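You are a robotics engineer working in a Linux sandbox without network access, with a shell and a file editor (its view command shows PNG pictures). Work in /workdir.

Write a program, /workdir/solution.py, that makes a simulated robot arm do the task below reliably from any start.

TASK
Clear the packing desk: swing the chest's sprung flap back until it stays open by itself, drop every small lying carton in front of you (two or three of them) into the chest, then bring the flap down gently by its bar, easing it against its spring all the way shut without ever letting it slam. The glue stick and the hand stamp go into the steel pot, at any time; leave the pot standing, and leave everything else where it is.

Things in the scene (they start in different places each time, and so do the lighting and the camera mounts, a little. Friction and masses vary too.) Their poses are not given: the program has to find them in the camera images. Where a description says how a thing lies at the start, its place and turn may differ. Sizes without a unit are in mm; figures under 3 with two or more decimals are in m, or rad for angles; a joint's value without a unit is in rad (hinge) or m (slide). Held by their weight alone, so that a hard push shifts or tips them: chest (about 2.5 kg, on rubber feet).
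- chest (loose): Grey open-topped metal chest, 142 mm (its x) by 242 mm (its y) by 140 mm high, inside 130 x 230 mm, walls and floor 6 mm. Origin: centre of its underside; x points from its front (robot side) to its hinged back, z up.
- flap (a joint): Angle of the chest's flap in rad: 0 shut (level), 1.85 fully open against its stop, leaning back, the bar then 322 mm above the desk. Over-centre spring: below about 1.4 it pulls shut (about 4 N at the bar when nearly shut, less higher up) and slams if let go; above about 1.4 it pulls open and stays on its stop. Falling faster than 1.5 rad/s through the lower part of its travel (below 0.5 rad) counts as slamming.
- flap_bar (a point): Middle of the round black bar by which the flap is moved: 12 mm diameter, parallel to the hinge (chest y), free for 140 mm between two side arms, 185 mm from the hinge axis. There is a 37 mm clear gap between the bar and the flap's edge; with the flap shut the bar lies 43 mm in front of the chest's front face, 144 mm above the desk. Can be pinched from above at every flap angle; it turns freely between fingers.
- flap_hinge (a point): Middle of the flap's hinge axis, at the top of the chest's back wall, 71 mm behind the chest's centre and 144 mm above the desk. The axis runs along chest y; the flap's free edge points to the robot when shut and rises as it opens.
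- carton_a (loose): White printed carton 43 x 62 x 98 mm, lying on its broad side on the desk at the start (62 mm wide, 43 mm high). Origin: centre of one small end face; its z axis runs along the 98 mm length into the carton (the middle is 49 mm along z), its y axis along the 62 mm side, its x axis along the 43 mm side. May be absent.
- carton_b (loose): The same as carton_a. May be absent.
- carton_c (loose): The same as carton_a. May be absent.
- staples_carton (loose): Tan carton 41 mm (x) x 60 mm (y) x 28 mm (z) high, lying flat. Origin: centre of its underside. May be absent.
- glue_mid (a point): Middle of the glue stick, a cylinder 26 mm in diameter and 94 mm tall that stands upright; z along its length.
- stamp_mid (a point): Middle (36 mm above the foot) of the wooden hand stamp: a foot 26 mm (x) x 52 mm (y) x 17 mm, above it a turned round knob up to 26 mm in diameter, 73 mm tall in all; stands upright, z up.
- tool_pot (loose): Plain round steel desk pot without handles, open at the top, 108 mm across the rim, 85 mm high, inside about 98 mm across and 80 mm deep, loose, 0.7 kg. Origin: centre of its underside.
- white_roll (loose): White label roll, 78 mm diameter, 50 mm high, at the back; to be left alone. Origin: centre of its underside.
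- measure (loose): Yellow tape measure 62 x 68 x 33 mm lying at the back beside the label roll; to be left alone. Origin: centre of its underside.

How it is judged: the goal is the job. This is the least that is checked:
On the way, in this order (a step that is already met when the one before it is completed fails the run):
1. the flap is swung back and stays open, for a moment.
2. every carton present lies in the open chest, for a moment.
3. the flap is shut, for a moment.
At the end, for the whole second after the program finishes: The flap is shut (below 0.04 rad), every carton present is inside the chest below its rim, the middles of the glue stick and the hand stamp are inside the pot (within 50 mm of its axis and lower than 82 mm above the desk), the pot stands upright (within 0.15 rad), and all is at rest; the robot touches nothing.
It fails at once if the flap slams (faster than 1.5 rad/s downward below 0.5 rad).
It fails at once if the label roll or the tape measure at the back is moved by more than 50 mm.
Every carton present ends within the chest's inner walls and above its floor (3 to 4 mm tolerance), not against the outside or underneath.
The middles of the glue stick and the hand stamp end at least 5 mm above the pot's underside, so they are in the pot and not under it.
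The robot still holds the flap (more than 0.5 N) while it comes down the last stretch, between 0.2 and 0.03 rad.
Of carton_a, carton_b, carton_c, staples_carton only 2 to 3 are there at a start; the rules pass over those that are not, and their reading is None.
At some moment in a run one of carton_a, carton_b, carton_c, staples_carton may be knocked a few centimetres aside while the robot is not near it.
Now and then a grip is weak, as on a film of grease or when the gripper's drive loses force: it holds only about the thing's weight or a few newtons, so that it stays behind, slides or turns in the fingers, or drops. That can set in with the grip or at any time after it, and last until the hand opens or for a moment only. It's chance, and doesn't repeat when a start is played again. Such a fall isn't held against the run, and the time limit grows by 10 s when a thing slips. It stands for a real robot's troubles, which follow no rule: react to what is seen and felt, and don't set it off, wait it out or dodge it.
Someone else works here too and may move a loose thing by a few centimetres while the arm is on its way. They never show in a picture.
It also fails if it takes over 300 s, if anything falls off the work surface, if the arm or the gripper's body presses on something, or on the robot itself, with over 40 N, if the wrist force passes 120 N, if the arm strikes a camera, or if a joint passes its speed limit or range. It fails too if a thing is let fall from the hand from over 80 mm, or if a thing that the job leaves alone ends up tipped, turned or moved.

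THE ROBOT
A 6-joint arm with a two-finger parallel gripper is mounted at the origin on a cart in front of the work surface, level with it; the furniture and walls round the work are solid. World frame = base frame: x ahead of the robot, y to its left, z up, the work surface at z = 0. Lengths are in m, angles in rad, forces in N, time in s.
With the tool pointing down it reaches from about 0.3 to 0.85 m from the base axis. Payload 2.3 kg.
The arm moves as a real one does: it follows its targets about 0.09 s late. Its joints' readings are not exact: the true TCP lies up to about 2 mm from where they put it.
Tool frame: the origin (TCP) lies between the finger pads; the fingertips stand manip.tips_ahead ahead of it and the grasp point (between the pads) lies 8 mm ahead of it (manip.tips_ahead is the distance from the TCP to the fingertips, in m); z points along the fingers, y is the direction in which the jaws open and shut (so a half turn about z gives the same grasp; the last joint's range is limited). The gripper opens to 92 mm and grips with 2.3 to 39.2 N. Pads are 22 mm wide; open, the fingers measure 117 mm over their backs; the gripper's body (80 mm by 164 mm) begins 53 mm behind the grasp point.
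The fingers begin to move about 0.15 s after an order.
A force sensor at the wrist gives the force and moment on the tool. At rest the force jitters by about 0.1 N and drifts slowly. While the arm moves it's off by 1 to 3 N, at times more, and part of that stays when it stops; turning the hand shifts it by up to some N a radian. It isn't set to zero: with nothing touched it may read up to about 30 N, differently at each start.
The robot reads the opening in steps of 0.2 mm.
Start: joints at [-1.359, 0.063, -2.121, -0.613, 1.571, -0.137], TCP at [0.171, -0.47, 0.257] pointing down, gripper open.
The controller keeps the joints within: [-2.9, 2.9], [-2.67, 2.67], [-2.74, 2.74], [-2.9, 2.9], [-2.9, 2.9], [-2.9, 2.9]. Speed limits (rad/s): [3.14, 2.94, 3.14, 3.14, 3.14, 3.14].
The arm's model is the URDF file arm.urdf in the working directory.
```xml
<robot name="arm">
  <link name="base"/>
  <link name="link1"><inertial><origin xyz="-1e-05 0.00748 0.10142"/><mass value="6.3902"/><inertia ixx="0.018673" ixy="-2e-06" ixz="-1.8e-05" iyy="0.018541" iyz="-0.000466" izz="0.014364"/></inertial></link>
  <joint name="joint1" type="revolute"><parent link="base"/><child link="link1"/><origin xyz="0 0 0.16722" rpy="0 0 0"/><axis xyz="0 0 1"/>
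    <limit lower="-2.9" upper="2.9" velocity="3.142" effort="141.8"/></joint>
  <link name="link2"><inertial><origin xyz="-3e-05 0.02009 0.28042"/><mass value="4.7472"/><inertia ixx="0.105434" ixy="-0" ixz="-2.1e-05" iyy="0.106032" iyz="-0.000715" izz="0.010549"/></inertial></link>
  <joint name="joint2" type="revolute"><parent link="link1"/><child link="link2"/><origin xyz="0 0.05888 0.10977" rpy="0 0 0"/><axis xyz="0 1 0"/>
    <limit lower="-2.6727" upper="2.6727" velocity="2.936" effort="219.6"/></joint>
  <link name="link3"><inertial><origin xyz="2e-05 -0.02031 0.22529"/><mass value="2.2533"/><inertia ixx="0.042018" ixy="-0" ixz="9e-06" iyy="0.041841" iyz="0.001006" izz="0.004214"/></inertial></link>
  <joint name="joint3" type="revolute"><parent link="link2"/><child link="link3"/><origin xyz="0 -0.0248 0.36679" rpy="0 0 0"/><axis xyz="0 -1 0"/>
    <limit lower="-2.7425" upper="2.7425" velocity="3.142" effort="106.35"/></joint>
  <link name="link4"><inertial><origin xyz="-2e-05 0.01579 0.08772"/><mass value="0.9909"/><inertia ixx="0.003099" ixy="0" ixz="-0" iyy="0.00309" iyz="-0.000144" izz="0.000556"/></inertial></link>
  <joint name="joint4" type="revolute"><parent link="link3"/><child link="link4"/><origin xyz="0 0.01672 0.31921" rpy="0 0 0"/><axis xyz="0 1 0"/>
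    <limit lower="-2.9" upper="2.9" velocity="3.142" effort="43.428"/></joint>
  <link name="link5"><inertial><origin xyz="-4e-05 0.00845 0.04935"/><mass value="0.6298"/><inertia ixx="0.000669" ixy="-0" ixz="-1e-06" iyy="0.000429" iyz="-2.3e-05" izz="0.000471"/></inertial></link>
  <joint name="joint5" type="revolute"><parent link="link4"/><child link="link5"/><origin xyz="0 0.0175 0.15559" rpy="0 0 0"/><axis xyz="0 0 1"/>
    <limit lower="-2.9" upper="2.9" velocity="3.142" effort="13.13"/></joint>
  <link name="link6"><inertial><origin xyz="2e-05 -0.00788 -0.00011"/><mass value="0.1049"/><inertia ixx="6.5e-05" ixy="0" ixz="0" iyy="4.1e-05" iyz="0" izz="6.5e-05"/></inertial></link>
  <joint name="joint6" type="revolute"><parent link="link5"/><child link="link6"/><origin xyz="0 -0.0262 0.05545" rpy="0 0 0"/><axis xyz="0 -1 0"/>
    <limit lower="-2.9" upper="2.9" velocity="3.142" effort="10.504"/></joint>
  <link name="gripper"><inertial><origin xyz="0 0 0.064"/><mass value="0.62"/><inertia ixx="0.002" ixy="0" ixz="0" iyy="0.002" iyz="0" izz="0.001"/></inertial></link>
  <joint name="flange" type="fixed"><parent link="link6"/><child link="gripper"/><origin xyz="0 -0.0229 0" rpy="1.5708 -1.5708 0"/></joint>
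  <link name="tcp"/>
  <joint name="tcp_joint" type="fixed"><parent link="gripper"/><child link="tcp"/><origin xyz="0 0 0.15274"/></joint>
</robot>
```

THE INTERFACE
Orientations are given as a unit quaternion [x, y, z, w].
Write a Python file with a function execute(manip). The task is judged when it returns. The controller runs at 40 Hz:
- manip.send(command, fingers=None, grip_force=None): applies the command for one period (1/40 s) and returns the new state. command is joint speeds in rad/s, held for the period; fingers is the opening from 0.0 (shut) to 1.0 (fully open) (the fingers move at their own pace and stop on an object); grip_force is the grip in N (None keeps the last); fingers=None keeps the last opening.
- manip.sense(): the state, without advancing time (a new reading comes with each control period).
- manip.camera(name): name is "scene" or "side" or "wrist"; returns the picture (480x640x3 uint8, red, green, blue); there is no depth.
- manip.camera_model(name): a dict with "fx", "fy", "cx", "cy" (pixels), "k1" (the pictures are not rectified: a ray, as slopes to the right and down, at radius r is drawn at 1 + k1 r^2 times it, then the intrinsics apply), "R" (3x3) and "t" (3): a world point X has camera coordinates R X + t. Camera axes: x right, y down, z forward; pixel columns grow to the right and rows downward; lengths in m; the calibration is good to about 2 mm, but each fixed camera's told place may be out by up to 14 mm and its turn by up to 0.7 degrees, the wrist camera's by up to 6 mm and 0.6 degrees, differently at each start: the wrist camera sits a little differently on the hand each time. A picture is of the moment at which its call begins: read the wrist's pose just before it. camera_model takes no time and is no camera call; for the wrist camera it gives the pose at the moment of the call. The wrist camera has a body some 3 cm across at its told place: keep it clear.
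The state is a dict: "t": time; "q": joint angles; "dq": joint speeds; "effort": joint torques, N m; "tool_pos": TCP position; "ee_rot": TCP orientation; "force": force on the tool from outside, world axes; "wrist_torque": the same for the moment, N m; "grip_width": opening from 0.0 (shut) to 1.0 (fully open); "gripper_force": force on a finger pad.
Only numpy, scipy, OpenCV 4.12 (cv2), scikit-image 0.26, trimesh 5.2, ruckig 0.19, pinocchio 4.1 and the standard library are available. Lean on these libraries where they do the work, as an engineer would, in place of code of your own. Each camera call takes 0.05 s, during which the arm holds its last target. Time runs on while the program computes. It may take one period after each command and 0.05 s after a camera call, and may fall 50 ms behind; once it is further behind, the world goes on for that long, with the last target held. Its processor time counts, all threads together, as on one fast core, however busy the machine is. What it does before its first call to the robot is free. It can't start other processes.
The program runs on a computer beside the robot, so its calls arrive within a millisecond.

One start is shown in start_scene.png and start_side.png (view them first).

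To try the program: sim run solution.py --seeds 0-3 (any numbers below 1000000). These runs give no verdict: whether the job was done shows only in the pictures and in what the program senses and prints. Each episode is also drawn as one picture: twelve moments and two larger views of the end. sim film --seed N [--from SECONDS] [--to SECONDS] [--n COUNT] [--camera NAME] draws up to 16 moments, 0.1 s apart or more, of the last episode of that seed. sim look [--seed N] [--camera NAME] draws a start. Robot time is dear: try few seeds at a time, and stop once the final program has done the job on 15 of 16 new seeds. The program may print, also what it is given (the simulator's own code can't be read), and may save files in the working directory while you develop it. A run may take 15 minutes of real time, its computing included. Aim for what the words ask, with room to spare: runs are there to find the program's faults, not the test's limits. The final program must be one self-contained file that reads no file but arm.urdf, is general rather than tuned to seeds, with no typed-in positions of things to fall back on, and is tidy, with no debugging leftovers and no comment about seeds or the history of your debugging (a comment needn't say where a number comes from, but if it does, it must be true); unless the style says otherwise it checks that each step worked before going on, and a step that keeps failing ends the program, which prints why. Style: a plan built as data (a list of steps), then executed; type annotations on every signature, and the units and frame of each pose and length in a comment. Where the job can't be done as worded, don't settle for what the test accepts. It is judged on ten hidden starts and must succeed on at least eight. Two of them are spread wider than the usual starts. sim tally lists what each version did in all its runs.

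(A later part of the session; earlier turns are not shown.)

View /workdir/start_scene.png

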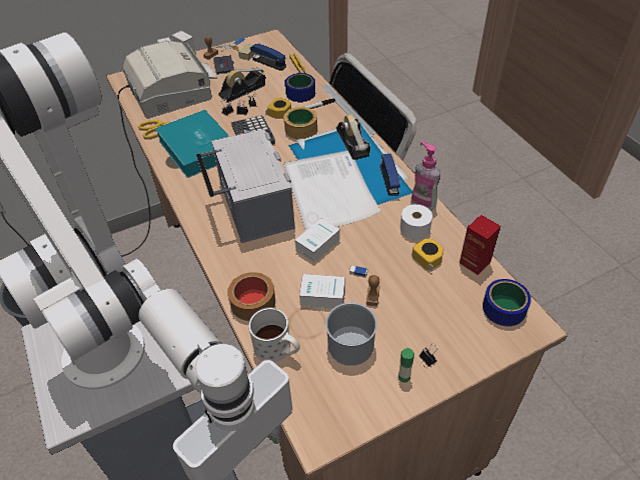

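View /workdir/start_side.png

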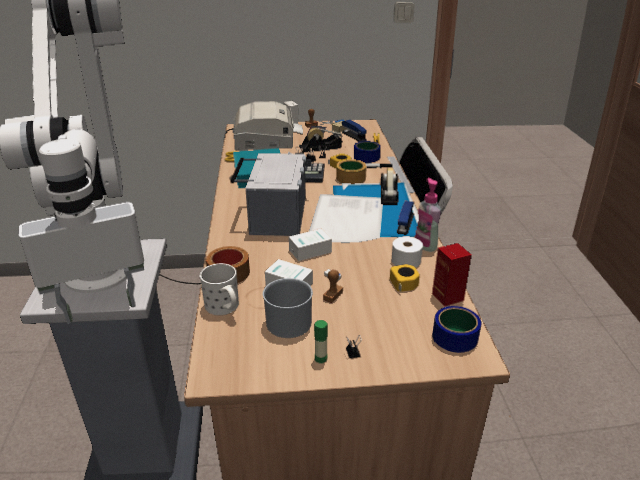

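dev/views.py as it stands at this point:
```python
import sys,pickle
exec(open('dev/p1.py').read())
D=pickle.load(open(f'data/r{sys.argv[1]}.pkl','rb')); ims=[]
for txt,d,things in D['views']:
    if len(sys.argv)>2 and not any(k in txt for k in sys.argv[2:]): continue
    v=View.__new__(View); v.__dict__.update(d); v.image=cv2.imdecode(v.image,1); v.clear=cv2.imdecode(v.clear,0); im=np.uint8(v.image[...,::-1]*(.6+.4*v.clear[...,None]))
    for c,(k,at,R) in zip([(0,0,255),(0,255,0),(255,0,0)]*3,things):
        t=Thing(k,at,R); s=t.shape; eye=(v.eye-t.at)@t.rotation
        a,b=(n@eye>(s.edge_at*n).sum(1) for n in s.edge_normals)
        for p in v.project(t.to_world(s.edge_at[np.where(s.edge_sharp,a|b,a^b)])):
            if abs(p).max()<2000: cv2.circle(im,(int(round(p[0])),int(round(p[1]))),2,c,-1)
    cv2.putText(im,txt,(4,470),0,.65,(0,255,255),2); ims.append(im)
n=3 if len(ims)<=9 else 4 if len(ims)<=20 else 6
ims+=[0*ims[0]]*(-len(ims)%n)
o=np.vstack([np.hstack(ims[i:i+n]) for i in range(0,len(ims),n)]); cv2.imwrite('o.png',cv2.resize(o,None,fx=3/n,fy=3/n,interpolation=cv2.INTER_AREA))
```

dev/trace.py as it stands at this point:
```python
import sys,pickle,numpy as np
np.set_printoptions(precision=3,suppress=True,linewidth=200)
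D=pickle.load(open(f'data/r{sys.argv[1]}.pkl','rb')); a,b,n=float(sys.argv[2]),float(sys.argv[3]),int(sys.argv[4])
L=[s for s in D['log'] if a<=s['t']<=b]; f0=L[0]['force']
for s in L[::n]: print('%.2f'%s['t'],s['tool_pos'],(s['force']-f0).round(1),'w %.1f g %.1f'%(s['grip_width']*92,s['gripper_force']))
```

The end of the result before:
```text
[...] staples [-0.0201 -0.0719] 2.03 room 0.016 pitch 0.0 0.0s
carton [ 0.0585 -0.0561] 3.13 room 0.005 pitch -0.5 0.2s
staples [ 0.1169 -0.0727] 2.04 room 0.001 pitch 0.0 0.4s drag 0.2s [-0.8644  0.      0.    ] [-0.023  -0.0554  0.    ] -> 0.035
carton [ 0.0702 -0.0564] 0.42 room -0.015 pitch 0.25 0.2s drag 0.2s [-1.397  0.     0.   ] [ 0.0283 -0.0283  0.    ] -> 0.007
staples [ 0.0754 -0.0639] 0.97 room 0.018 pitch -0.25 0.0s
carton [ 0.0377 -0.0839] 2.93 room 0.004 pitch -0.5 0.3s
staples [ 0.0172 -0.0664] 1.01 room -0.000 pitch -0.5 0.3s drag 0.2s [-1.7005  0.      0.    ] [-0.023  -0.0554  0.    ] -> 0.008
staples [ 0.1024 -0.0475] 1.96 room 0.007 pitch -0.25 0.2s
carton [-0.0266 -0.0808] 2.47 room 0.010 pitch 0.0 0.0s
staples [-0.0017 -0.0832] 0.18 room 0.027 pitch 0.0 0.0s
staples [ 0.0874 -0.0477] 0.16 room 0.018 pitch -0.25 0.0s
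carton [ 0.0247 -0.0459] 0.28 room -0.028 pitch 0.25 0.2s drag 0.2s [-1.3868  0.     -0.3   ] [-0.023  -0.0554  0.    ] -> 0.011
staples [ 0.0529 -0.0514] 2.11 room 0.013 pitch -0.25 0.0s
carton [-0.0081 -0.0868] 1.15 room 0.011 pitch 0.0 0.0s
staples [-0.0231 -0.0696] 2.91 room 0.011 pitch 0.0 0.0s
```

```bash
cd /workdir; cat > dev/go.sh <<'E'
cd /workdir; cat dev/p1.py dev/p2.py dev/dbg.py > dev/full.py
one(){ s=$1; sim run dev/full.py --seeds $s > data/out_$s.txt 2>&1; k=$(grep -o 'saved [0-9]*' data/out_$s.txt | cut -d' ' -f2); [ -n "$k" ] && mv data/run_$k.pkl data/r$s.pkl; }
export -f one; printf '%s\n' "$@" | xargs -P 3 -I{} bash -c 'one {}'
for s in "$@"; do grep -v "${HIDE:-^$}" data/out_$s.txt; done
E
time HIDE='track\|inpot\|inchest' bash dev/go.sh 9 16
```

```text
seed 9: ran (177.62 s, 11.2 s of it while the program computed)
  peaks (forces smoothed over 0.04 s; joint_speed as a share of its limit): {'wrist_N': 34.44, 'joint_speed': 0.67}; upsets: ['carton_a was moved 22 mm at 42.6 s', 'staples_carton knocked at 43.2 s']
  printed:
       survey 8.9s [('shut chest', [0.513, 0.158, 0.0], 0.08, 0.67), ('pot', [0.46, -0.305, 0.0], 0.0, 0.8), ('carton', [0.481, -0.112, 0.022], 0.34, 0.81), ('carton', [0.688, -0.122, 0.022], 2.26, 0.8), ('staples', [0.571, -0.023, 0.014], 2.65, 0.77), ('glue', [0.636, -0.194, 0.047], 0.0, 0.69), ('stamp', [0.593, -0.338, 0.037], 1.7, 0.63)]
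     20.6 s  survey the desk: done
       [20.6] plan [ 0.593 -0.338  0.061 -1.444  0.     0.   ] 0.031 0 0
       [32.8] grip 0.618 0.618 [0. 0. 0.]
       [35.4] grip 0.659 0.67 [-0.002 -0.     0.001]
     40.5 s  put the stamp into the pot: done
       [40.5] plan [ 0.636 -0.194  0.082 -0.393  0.     0.   ] 0.033 0 0
       [45.4] grip 0.624 0.665 [-0.002  0.     0.005]
       [47.9] grip 0.643 0.686 [-0.003 -0.     0.005]
     52.9 s  put the glue into the pot: done
       [55.5] lean [-0.6 -0.6]
       [67.2] flap [0.753 0.498]
     67.2 s  swing the flap open: done
       [67.2] plan [ 0.481 -0.112  0.031  0.341  0.    -0.25 ] 0.019 0 0
       [69.8] plan [ 0.48  -0.112  0.031  0.341  0.    -0.25 ] 0.019 0 0
       [73.7] grip 0.374 0.638 [-0.014 -0.     0.019]
     74.4 s  put a carton into the chest, try 1: the carton slipped in the fingers
       [76.2] plan [ 0.48  -0.112  0.031  0.341  0.    -0.25 ] 0.019 0 0
       [80.6] grip 0.738 0.768 [-0.     0.     0.003]
       [83.8] grip 0.742 0.736 [-0.    -0.     0.003]
     90.4 s  put a carton into the chest: done
       [90.4] plan [ 0.68  -0.113  0.031 -0.883  0.     0.   ] 0.011 0 0
       [93.7] plan [ 0.669 -0.133  0.031 -0.883  0.     0.   ] 0.024 0 0
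       [97.7] grip 0.784 0.789 [-0.001 -0.    -0.   ]
       [101.6] grip 0.77 0.782 [-0.002 -0.     0.   ]
    108.1 s  put a carton into the chest: done
       [108.1] plan [0.533 0.003 0.017 1.102 0.    0.25 ] -0.018 [ 0.533  0.007  0.043 -1.644  0.    -0.55 ] [-0.   -0.06  0.  ]
       [118.8] plan [ 0.545 -0.062  0.016 -0.446  0.     0.   ] 0.01 0 0
       [123.8] grip 0.68 0.714 [-0.013 -0.     0.011]
       [126.6] grip 0.511 0.719 [-0.013 -0.     0.01 ]
       [128.0] grip 0.695 0.726 [-0.     0.    -0.002]
    134.6 s  put a staples into the chest: done
       survey 4.0s [('open chest', [0.513, 0.158, 0.0], 0.08, 0.71), ('pot', [0.46, -0.305, 0.0], 0.0, 0.64)]
    155.7 s  see that the desk is clear: done
       [161.5] lean [-0.6 -0.6]
       [171.0] shut 0.0 [ 0.001 -0.    -0.001]
       [176.0] flap [0.277 0.663]
    176.0 s  ease the flap shut: done
    The desk is clear and the flap is shut.
    saved 483963
seed 9 drawn, picture: /workdir/pics/film_14_9.png
1 run
seed 16: ran (169.42 s, 13.47 s of it while the program computed)
  peaks (forces smoothed over 0.04 s; joint_speed as a share of its limit): {'wrist_N': 17.75, 'joint_speed': 0.67}; upsets: ['carton_a was moved 20 mm at 31.1 s']
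  printed:
       survey 9.2s [('shut chest', [0.448, 0.292, 0.0], -0.04, 0.62), ('pot', [0.389, -0.365, 0.0], 0.0, 0.76), ('carton', [0.499, -0.005, 0.022], -0.01, 0.82), ('carton', [0.635, -0.109, 0.022], 2.26, 0.82), ('staples', [0.705, -0.05, 0.014], 2.09, 0.73), ('glue', [0.49, -0.311, 0.047], 0.0, 0.64), ('stamp', [0.622, -0.246, 0.037], -1.44, 0.59)]
     20.6 s  survey the desk: done
       [20.6] plan [ 0.622 -0.246  0.061 -1.444  0.     0.   ] 0.048 0 0
       [34.9] grip 0.643 0.646 [-0.002 -0.     0.001]
       [37.6] grip 0.677 0.709 [-0.001  0.     0.   ]
     43.0 s  put the stamp into the pot: done
       [43.0] plan [ 0.49  -0.311  0.082 -0.393  0.     0.   ] 0.026 0 0
       [47.6] grip 0.628 0.667 [-0.004 -0.     0.01 ]
       [49.8] grip 0.604 0.653 [-0.004 -0.     0.01 ]
     54.5 s  put the glue into the pot: done
       [57.2] lean [-0.8 -0.3]
       [68.8] flap [0.757 0.532]
     68.8 s  swing the flap open: done
       [68.8] plan [ 0.499 -0.005  0.031 -0.014  0.     0.   ] 0.02 0 0
       [74.7] grip 0.674 0.806 [-0.001  0.     0.003]
       [78.5] grip 0.75 0.823 [-0.001 -0.     0.003]
     85.0 s  put a carton into the chest: done
       [85.0] plan [ 0.635 -0.109  0.031 -0.885  0.     0.   ] 0.014 0 0
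       [87.8] plan [ 0.64  -0.094  0.031 -0.885  0.     0.   ] 0.007 0 0
       [91.7] grip 0.602 0.828 [-0.004  0.     0.007]
     92.3 s  put a carton into the chest, try 1: the carton slipped in the fingers
       [94.0] plan [ 0.64  -0.094  0.031 -0.885  0.     0.   ] 0.007 0 0
       [98.0] grip 0.823 0.835 [-0.001 -0.     0.001]
       [101.9] grip 0.778 0.824 [-0.     0.     0.005]
    108.5 s  put a carton into the chest: done
       [108.5] plan [ 0.699 -0.04   0.016 -1.047  0.     0.   ] 0.009 0 0
       [115.5] grip 0.757 0.804 [-0.004 -0.     0.006]
       [119.9] grip 0.723 0.791 [-0.003 -0.     0.002]
    126.0 s  put a staples into the chest: done
       survey 4.5s [('open chest', [0.449, 0.293, 0.0], -0.04, 0.69), ('pot', [0.389, -0.366, 0.0], 0.0, 0.62)]
    146.7 s  see that the desk is clear: done
       [153.4] lean [-0.8 -0.3]
       [163.0] shut -0.003 [ 0.001  0.    -0.001]
       [167.8] flap [0.241 0.662]
    167.8 s  ease the flap shut: done
    The desk is clear and the flap is shut.
    saved 525345
seed 16 drawn, picture: /workdir/pics/film_13_16.png
1 run

real	2m45.624s
user	0m0.080s
sys	0m0.021s
```

```bash
cd /workdir; python3 dev/views.py 9 grip staples; python3 dev/trace.py 9 71.6 74.4 3;  python3 dev/trace.py 9 112 118 6; python3 dev/trace.py 9 168.5 172 3; python3 dev/trace.py 16 89.8 92.3 3; python3 - <<'E'
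import pickle,numpy as np
for n in (9,16):
    L=pickle.load(open(f'data/r{n}.pkl','rb'))['log']; F=np.array([s['force'] for s in L]); F-=np.median(F,0); m=np.linalg.norm(F,axis=1)
    print([(round(L[i]['t'],2),F[i].round(0).tolist()) for i in np.flatnonzero(m>13)])
E
```

View /workdir/o.png

View /workdir/pics/film_14_9.png

```text
71.60 [ 0.494 -0.108  0.085] [0. 0. 0.] w 84.0 g 0.0
71.67 [ 0.494 -0.108  0.084] [0.  0.1 0.1] w 84.0 g 0.0
71.75 [ 0.494 -0.108  0.083] [-0.1 -0.1 -0.2] w 84.0 g 0.0
71.83 [ 0.495 -0.109  0.081] [-0.8 -0.   1.1] w 84.0 g 0.0
71.90 [ 0.493 -0.109  0.075] [-0.3 -0.9  1.8] w 84.0 g 0.0
71.97 [ 0.49  -0.109  0.068] [-0.1  0.5  0.1] w 84.0 g 0.0
72.05 [ 0.488 -0.109  0.062] [ 0.3  0.4 -0.8] w 84.0 g 0.0
72.12 [ 0.487 -0.11   0.057] [-1.9  0.3  0.7] w 84.0 g 0.0
72.20 [ 0.486 -0.11   0.053] [-0.  -0.4  0.3] w 84.0 g 0.0
72.28 [ 0.485 -0.111  0.048] [-0.1  0.4  0.2] w 84.0 g 0.0
72.35 [ 0.484 -0.111  0.043] [-0.8  0.9 -0.3] w 84.0 g 0.0
72.42 [ 0.482 -0.111  0.039] [-0.4  0.5 -0.3] w 84.0 g 0.0
72.50 [ 0.481 -0.111  0.037] [ 0.3 -0.5 -0.5] w 84.0 g 0.0
72.58 [ 0.482 -0.112  0.038] [-0.6 -0.6  0.2] w 84.0 g 0.0
72.65 [ 0.482 -0.112  0.039] [ 0.5  0.  -0.1] w 78.7 g 0.0
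72.72 [ 0.483 -0.112  0.039] [ 0.4 -0.4 -0.2] w 69.9 g 0.0
72.80 [ 0.483 -0.112  0.039] [ 0.2 -0.3  0.2] w 61.9 g 25.0
72.88 [ 0.483 -0.112  0.039] [ 0.5 -0.4  0.3] w 61.9 g 25.0
72.95 [ 0.483 -0.112  0.039] [ 0.2 -0.4  0.2] w 61.9 g 25.0
73.03 [ 0.483 -0.112  0.04 ] [ 0.  -0.5 -0.4] w 61.9 g 25.0
73.10 [ 0.482 -0.112  0.041] [-0.3 -0.8 -1.5] w 61.9 g 25.0
73.17 [ 0.483 -0.112  0.046] [ 0.1 -0.5 -0.5] w 61.9 g 25.0
73.25 [ 0.486 -0.111  0.053] [-0.1 -0.4 -0.4] w 61.9 g 25.0
73.33 [ 0.488 -0.111  0.061] [-0.3 -0.7 -1.8] w 61.9 g 25.0
73.40 [ 0.49  -0.111  0.066] [ 0.7 -0.5  1.2] w 62.0 g 3.8
73.47 [ 0.491 -0.11   0.067] [ 0.5  0.1 -0.2] w 61.9 g 25.0
73.55 [ 0.49  -0.11   0.065] [ 0.1 -0.4  0.1] w 61.9 g 25.0
73.62 [ 0.489 -0.11   0.064] [-0.4 -0.4 -0.3] w 61.9 g 25.0
73.75 [ 0.489 -0.11   0.063] [ 0.2  0.3 -0. ] w 61.9 g 25.0
73.83 [ 0.489 -0.11   0.063] [ 0.   0.2 -0.4] w 61.9 g 25.0
73.90 [ 0.488 -0.11   0.063] [ 0.2 -0.  -0.1] w 61.9 g 25.0
73.97 [ 0.488 -0.11   0.062] [ 0.4  0.1 -0. ] w 61.9 g 25.0
74.05 [ 0.488 -0.109  0.06 ] [-0.8 -0.8  1.1] w 61.9 g 25.0
74.12 [ 0.487 -0.109  0.056] [ 0.1 -0.7  0.3] w 61.9 g 25.0
74.20 [ 0.486 -0.109  0.052] [-0.2 -0.2 -0.3] w 61.9 g 25.0
74.28 [ 0.485 -0.11   0.049] [-0.5 -0.4 -0.2] w 61.9 g 25.0
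74.35 [ 0.484 -0.111  0.047] [ 0.3  0.2 -0.3] w 61.9 g 25.0
112.00 [ 0.528 -0.065  0.161] [0. 0. 0.] w 5.8 g 0.0
112.15 [ 0.528 -0.065  0.161] [-0.1 -0.4  0. ] w 0.5 g 0.0
112.30 [ 0.528 -0.065  0.161] [-0.4  0.2  0.4] w 0.5 g 0.0
112.45 [ 0.53  -0.064  0.159] [-0.1 -0.1  0.6] w 0.5 g 0.0
112.60 [ 0.532 -0.051  0.138] [-1.4 -0.9  0.9] w 0.5 g 0.0
112.75 [ 0.531 -0.03   0.102] [-0.8 -0.7 -0.7] w 0.5 g 0.0
112.90 [ 0.53  -0.014  0.074] [-1.   0.2 -1.5] w 0.5 g 0.0
113.05 [ 0.53  -0.01   0.068] [ 0.1 -0.  -0.8] w 0.5 g 0.0
113.20 [ 0.533 -0.011  0.073] [-0.5  0.   0.4] w 0.5 g 0.0
113.35 [ 0.534 -0.009  0.071] [-0.5  0.1 -0.5] w 0.5 g 0.0
113.50 [ 0.534 -0.003  0.062] [-0.7  0.1  1.1] w 0.5 g 0.0
113.65 [0.533 0.002 0.056] [-0.1  1.   0.6] w 0.5 g 0.0
113.80 [0.533 0.003 0.054] [ 0.3  0.3 -0. ] w 0.5 g 0.0
113.95 [0.533 0.003 0.055] [-0.   0.3 -0. ] w 0.5 g 0.0
114.10 [0.534 0.003 0.055] [ 0.1 -0.1 -0. ] w 0.5 g 0.0
114.25 [0.533 0.003 0.054] [-0.1 -0.6  0.1] w 0.5 g 0.0
114.40 [0.533 0.003 0.053] [ 0.5 -0.1  0.2] w 0.5 g 0.0
114.55 [0.533 0.003 0.052] [ 0.  -0.3 -0.3] w 0.5 g 0.0
114.70 [0.533 0.003 0.051] [0.2 0.2 0.2] w 0.5 g 0.0
114.85 [0.533 0.003 0.05 ] [-0.3 -0.   0.2] w 0.5 g 0.0
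115.00 [0.533 0.003 0.05 ] [-1.4 -0.2  2.1] w 0.5 g 1.1
115.15 [0.534 0.003 0.049] [-3.   0.2  6.1] w 0.5 g 3.0
115.30 [0.534 0.003 0.049] [-3.3  0.   6.8] w 0.5 g 3.3
115.45 [0.534 0.003 0.049] [-3.7 -0.1  7.5] w 0.5 g 3.5
115.60 [0.534 0.003 0.049] [-3.4  0.1  7.6] w 0.5 g 3.7
115.75 [0.534 0.003 0.049] [-4.   0.2  7.8] w 0.5 g 3.8
115.90 [0.534 0.001 0.049] [-0.3  2.9  4.9] w 0.5 g 2.7
116.05 [ 0.535 -0.003  0.049] [-0.6  4.4  7.6] w 0.5 g 4.0
116.20 [ 0.535 -0.007  0.049] [-0.4  3.9  7.8] w 0.5 g 3.7
116.35 [ 0.535 -0.012  0.049] [-0.7  3.4  7.6] w 0.5 g 3.8
116.50 [ 0.535 -0.016  0.049] [-0.2  4.1  8.5] w 0.5 g 3.9
116.65 [ 0.535 -0.021  0.049] [-0.3  3.5  7.7] w 0.5 g 3.9
116.80 [ 0.535 -0.025  0.049] [-0.3  4.1  7.4] w 0.5 g 4.0
116.95 [ 0.535 -0.03   0.049] [-0.7  3.4  7.6] w 0.5 g 4.0
117.10 [ 0.535 -0.034  0.049] [-0.3  3.8  8. ] w 0.5 g 4.0
117.25 [ 0.535 -0.039  0.049] [-0.   3.4  7.7] w 0.5 g 4.0
117.40 [ 0.535 -0.043  0.049] [-0.2  4.2  8.4] w 0.5 g 4.0
117.55 [ 0.535 -0.048  0.049] [-0.3  3.6  8.5] w 0.5 g 4.0
117.70 [ 0.535 -0.052  0.049] [-0.2  4.3  8.4] w 0.5 g 4.0
117.85 [ 0.535 -0.056  0.049] [-0.4  4.   7.1] w 0.5 g 3.7
118.00 [ 0.535 -0.057  0.049] [1.  3.4 7.2] w 0.5 g 3.6
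168.50 [0.4   0.149 0.178] [0. 0. 0.] w 11.3 g 35.0
168.57 [0.399 0.149 0.173] [ 1.8 -0.2 -0.2] w 11.3 g 35.0
168.65 [0.399 0.149 0.169] [1.5 0.5 0.4] w 11.3 g 35.0
168.72 [0.399 0.149 0.166] [2.9 1.4 1. ] w 11.3 g 35.0
168.80 [0.398 0.149 0.165] [2.2 2.3 1. ] w 11.3 g 35.0
168.88 [0.398 0.149 0.164] [0.6 1.3 0. ] w 11.3 g 35.0
168.95 [0.398 0.149 0.164] [-1.9  0.9  0.5] w 11.3 g 35.0
169.03 [0.399 0.149 0.164] [-2.4  0.8  0.6] w 11.3 g 35.0
169.10 [0.399 0.149 0.164] [-4.5  0.4  0.7] w 11.3 g 35.0
169.18 [0.399 0.149 0.164] [-6.  -0.3  0.6] w 11.3 g 35.0
169.25 [0.399 0.149 0.164] [-7.  -0.4  0.7] w 11.3 g 35.0
169.32 [0.399 0.149 0.164] [-7.8 -0.5  0.9] w 11.3 g 35.0
169.40 [0.399 0.149 0.165] [-8.3 -0.9  1.2] w 11.3 g 35.0
169.47 [0.399 0.149 0.165] [-9.1 -0.8  1. ] w 11.3 g 35.0
169.55 [0.399 0.149 0.164] [-8.7 -0.3  1.7] w 11.3 g 35.0
169.62 [0.399 0.149 0.163] [-7.9  1.1  1.1] w 11.3 g 35.0
169.70 [0.398 0.149 0.162] [-8.   0.4  0.4] w 11.3 g 35.0
169.78 [0.398 0.149 0.161] [-8.  -0.   1.3] w 11.3 g 35.0
169.85 [0.398 0.149 0.16 ] [-7.5 -0.   1.4] w 11.3 g 35.0
169.93 [0.398 0.149 0.159] [-7.1  0.4  1.1] w 11.3 g 35.0
170.00 [0.398 0.149 0.159] [-7.3  0.2  1.1] w 11.3 g 35.0
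170.07 [0.398 0.149 0.158] [-7.4  0.2  1.2] w 11.3 g 35.0
170.15 [0.398 0.149 0.157] [-6.   0.3  0.7] w 11.3 g 35.0
170.22 [0.398 0.149 0.156] [-7.6 -0.3  0.9] w 11.3 g 35.0
170.30 [0.398 0.149 0.155] [-7.7  0.3  1.2] w 11.3 g 35.0
170.38 [0.398 0.149 0.154] [-6.1 -0.1  1. ] w 11.3 g 35.0
170.45 [0.398 0.149 0.154] [-7.3 -0.6  0.8] w 11.3 g 35.0
170.53 [0.398 0.149 0.153] [-7.5 -0.5  1.1] w 11.3 g 35.0
170.60 [0.398 0.149 0.152] [-6.8  0.   1.2] w 11.3 g 35.0
170.68 [0.398 0.149 0.151] [-6.6 -0.3  0.4] w 11.3 g 35.0
170.75 [0.398 0.149 0.15 ] [-7.3 -0.1  0.5] w 11.3 g 35.0
170.82 [0.398 0.149 0.149] [-7.  -0.5  1.2] w 11.3 g 35.0
170.90 [0.398 0.149 0.149] [-5.5 -0.3  0.9] w 11.3 g 35.0
170.97 [0.398 0.149 0.148] [-13.4   0.7   7.6] w 11.3 g 35.0
171.05 [0.398 0.149 0.148] [-14.    0.8  11.9] w 11.3 g 35.0
171.12 [0.398 0.149 0.148] [-14.7   0.3  13.5] w 11.3 g 35.0
171.20 [0.398 0.149 0.148] [-14.3  -0.   13.2] w 11.3 g 35.0
171.28 [0.398 0.149 0.148] [-14.5  -0.3  13.2] w 11.3 g 35.0
171.35 [0.398 0.149 0.148] [-14.3   0.2  13.1] w 11.3 g 35.0
171.43 [0.398 0.149 0.148] [-2.3  1.5  2.4] w 16.6 g 0.0
171.50 [0.399 0.15  0.148] [-2.1  1.5  3. ] w 25.4 g 0.0
171.57 [0.399 0.15  0.147] [-2.5  1.6  3. ] w 33.4 g 0.0
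171.65 [0.399 0.15  0.147] [-2.3  1.5  2.8] w 35.4 g 0.0
171.72 [0.399 0.15  0.147] [-2.2  1.4  3. ] w 35.9 g 0.0
171.80 [0.398 0.15  0.147] [-2.4  1.5  2.6] w 35.9 g 0.0
171.88 [0.398 0.15  0.147] [-2.4  1.7  2.7] w 35.9 g 0.0
171.95 [0.398 0.15  0.146] [-2.3  0.9  2.6] w 35.9 g 0.0
89.80 [ 0.641 -0.094  0.085] [0. 0. 0.] w 74.0 g 0.0
89.88 [ 0.641 -0.094  0.083] [0.7 0.2 0.7] w 74.0 g 0.0
89.95 [ 0.641 -0.094  0.079] [-0.7  0.1  0.9] w 74.0 g 0.0
90.03 [ 0.641 -0.094  0.072] [-0.   0.1 -1.5] w 74.0 g 0.0
90.10 [ 0.64  -0.094  0.065] [ 0.1  0.8 -0.2] w 74.0 g 0.0
90.17 [ 0.64  -0.094  0.059] [ 0.4  0.6 -0.9] w 74.0 g 0.0
90.25 [ 0.64  -0.094  0.055] [ 0.5  1.1 -0.3] w 74.0 g 0.0
90.33 [ 0.641 -0.094  0.05 ] [ 1.3  0.8 -0.8] w 74.0 g 0.0
90.40 [ 0.641 -0.094  0.045] [ 0.2  0.4 -0. ] w 74.0 g 0.0
90.47 [ 0.64  -0.094  0.04 ] [ 0.1  0.5 -1.6] w 74.0 g 0.0
90.55 [ 0.64  -0.094  0.037] [ 0.7  0.1 -0.7] w 74.0 g 0.0
90.62 [ 0.64  -0.094  0.038] [ 0.5  0.3 -0.5] w 74.0 g 0.0
90.70 [ 0.641 -0.094  0.039] [ 0.2  0.5 -0. ] w 71.2 g 0.0
90.78 [ 0.641 -0.094  0.04 ] [ 0.   0.4 -0.2] w 62.9 g 0.0
90.85 [ 0.641 -0.094  0.04 ] [ 0.1  0.8 -1.3] w 61.9 g 25.0
90.92 [ 0.641 -0.094  0.04 ] [ 0.1  0.5 -1.2] w 61.9 g 25.0
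91.00 [ 0.641 -0.094  0.04 ] [ 0.1  0.7 -1. ] w 61.9 g 25.0
91.08 [ 0.641 -0.094  0.04 ] [ 0.1  0.6 -1.5] w 61.9 g 25.0
91.15 [ 0.641 -0.094  0.041] [ 0.6  0.5 -1. ] w 61.9 g 25.0
91.22 [ 0.641 -0.094  0.045] [-0.7  0.7 -2.8] w 61.9 g 25.0
91.30 [ 0.641 -0.094  0.052] [-0.9  0.4 -1. ] w 61.9 g 25.0
91.38 [ 0.642 -0.094  0.06 ] [-1.4  0.3  0.2] w 61.9 g 25.0
91.45 [ 0.642 -0.094  0.066] [ 0.4  0.8 -0.4] w 62.0 g 6.9
91.53 [ 0.642 -0.094  0.068] [ 0.3  0.4 -0.9] w 61.9 g 25.0
91.60 [ 0.642 -0.094  0.067] [ 0.6  0.8 -1.2] w 61.9 g 25.0
91.67 [ 0.641 -0.094  0.065] [ 0.5  0.4 -1.1] w 61.9 g 25.0
91.80 [ 0.64  -0.094  0.064] [ 0.3  0.1 -1.3] w 61.9 g 25.0
91.88 [ 0.64  -0.094  0.064] [ 0.3  0.4 -1. ] w 61.9 g 25.0
91.95 [ 0.64  -0.094  0.064] [ 0.2  0.6 -1.2] w 61.9 g 25.0
92.03 [ 0.64  -0.094  0.063] [ 0.7  0.5 -1.2] w 61.9 g 25.0
92.10 [ 0.64  -0.094  0.061] [ 0.9  0.8 -1.3] w 61.9 g 25.0
92.17 [ 0.64  -0.094  0.058] [ 0.4  1.3 -0.4] w 61.9 g 25.0
92.25 [ 0.64  -0.094  0.054] [-1.2  2.3  6.3] w 61.9 g 25.0
[(74.4, [-10.0, 5.0, 28.0]), (74.42, [-21.0, 12.0, 50.0]), (74.45, [-6.0, 6.0, 28.0]), (74.47, [-2.0, 4.0, 17.0]), (171.0, [-12.0, -1.0, 6.0]), (171.03, [-12.0, -1.0, 8.0]), (171.05, [-12.0, -1.0, 9.0]), (171.07, [-12.0, -1.0, 10.0]), (171.1, [-13.0, -1.0, 11.0]), (171.12, [-13.0, -1.0, 11.0]), (171.15, [-13.0, -1.0, 11.0]), (171.18, [-13.0, -1.0, 10.0]), (171.2, [-13.0, -1.0, 10.0]), (171.22, [-13.0, -1.0, 10.0]), (171.25, [-13.0, -2.0, 11.0]), (171.28, [-13.0, -2.0, 10.0]), (171.3, [-12.0, -1.0, 10.0]), (171.32, [-13.0, -1.0, 10.0]), (171.35, [-12.0, -1.0, 10.0])]
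[(162.97, [-12.0, -4.0, 6.0]), (163.0, [-13.0, -4.0, 8.0]), (163.03, [-13.0, -5.0, 9.0]), (163.05, [-14.0, -5.0, 10.0]), (163.07, [-14.0, -5.0, 11.0]), (163.1, [-14.0, -5.0, 11.0]), (163.12, [-13.0, -5.0, 11.0]), (163.15, [-13.0, -5.0, 11.0]), (163.18, [-13.0, -5.0, 11.0]), (163.2, [-13.0, -5.0, 11.0]), (163.22, [-14.0, -5.0, 11.0]), (163.25, [-13.0, -5.0, 11.0]), (163.28, [-13.0, -6.0, 11.0]), (163.3, [-13.0, -5.0, 11.0]), (163.32, [-13.0, -5.0, 11.0])]
```

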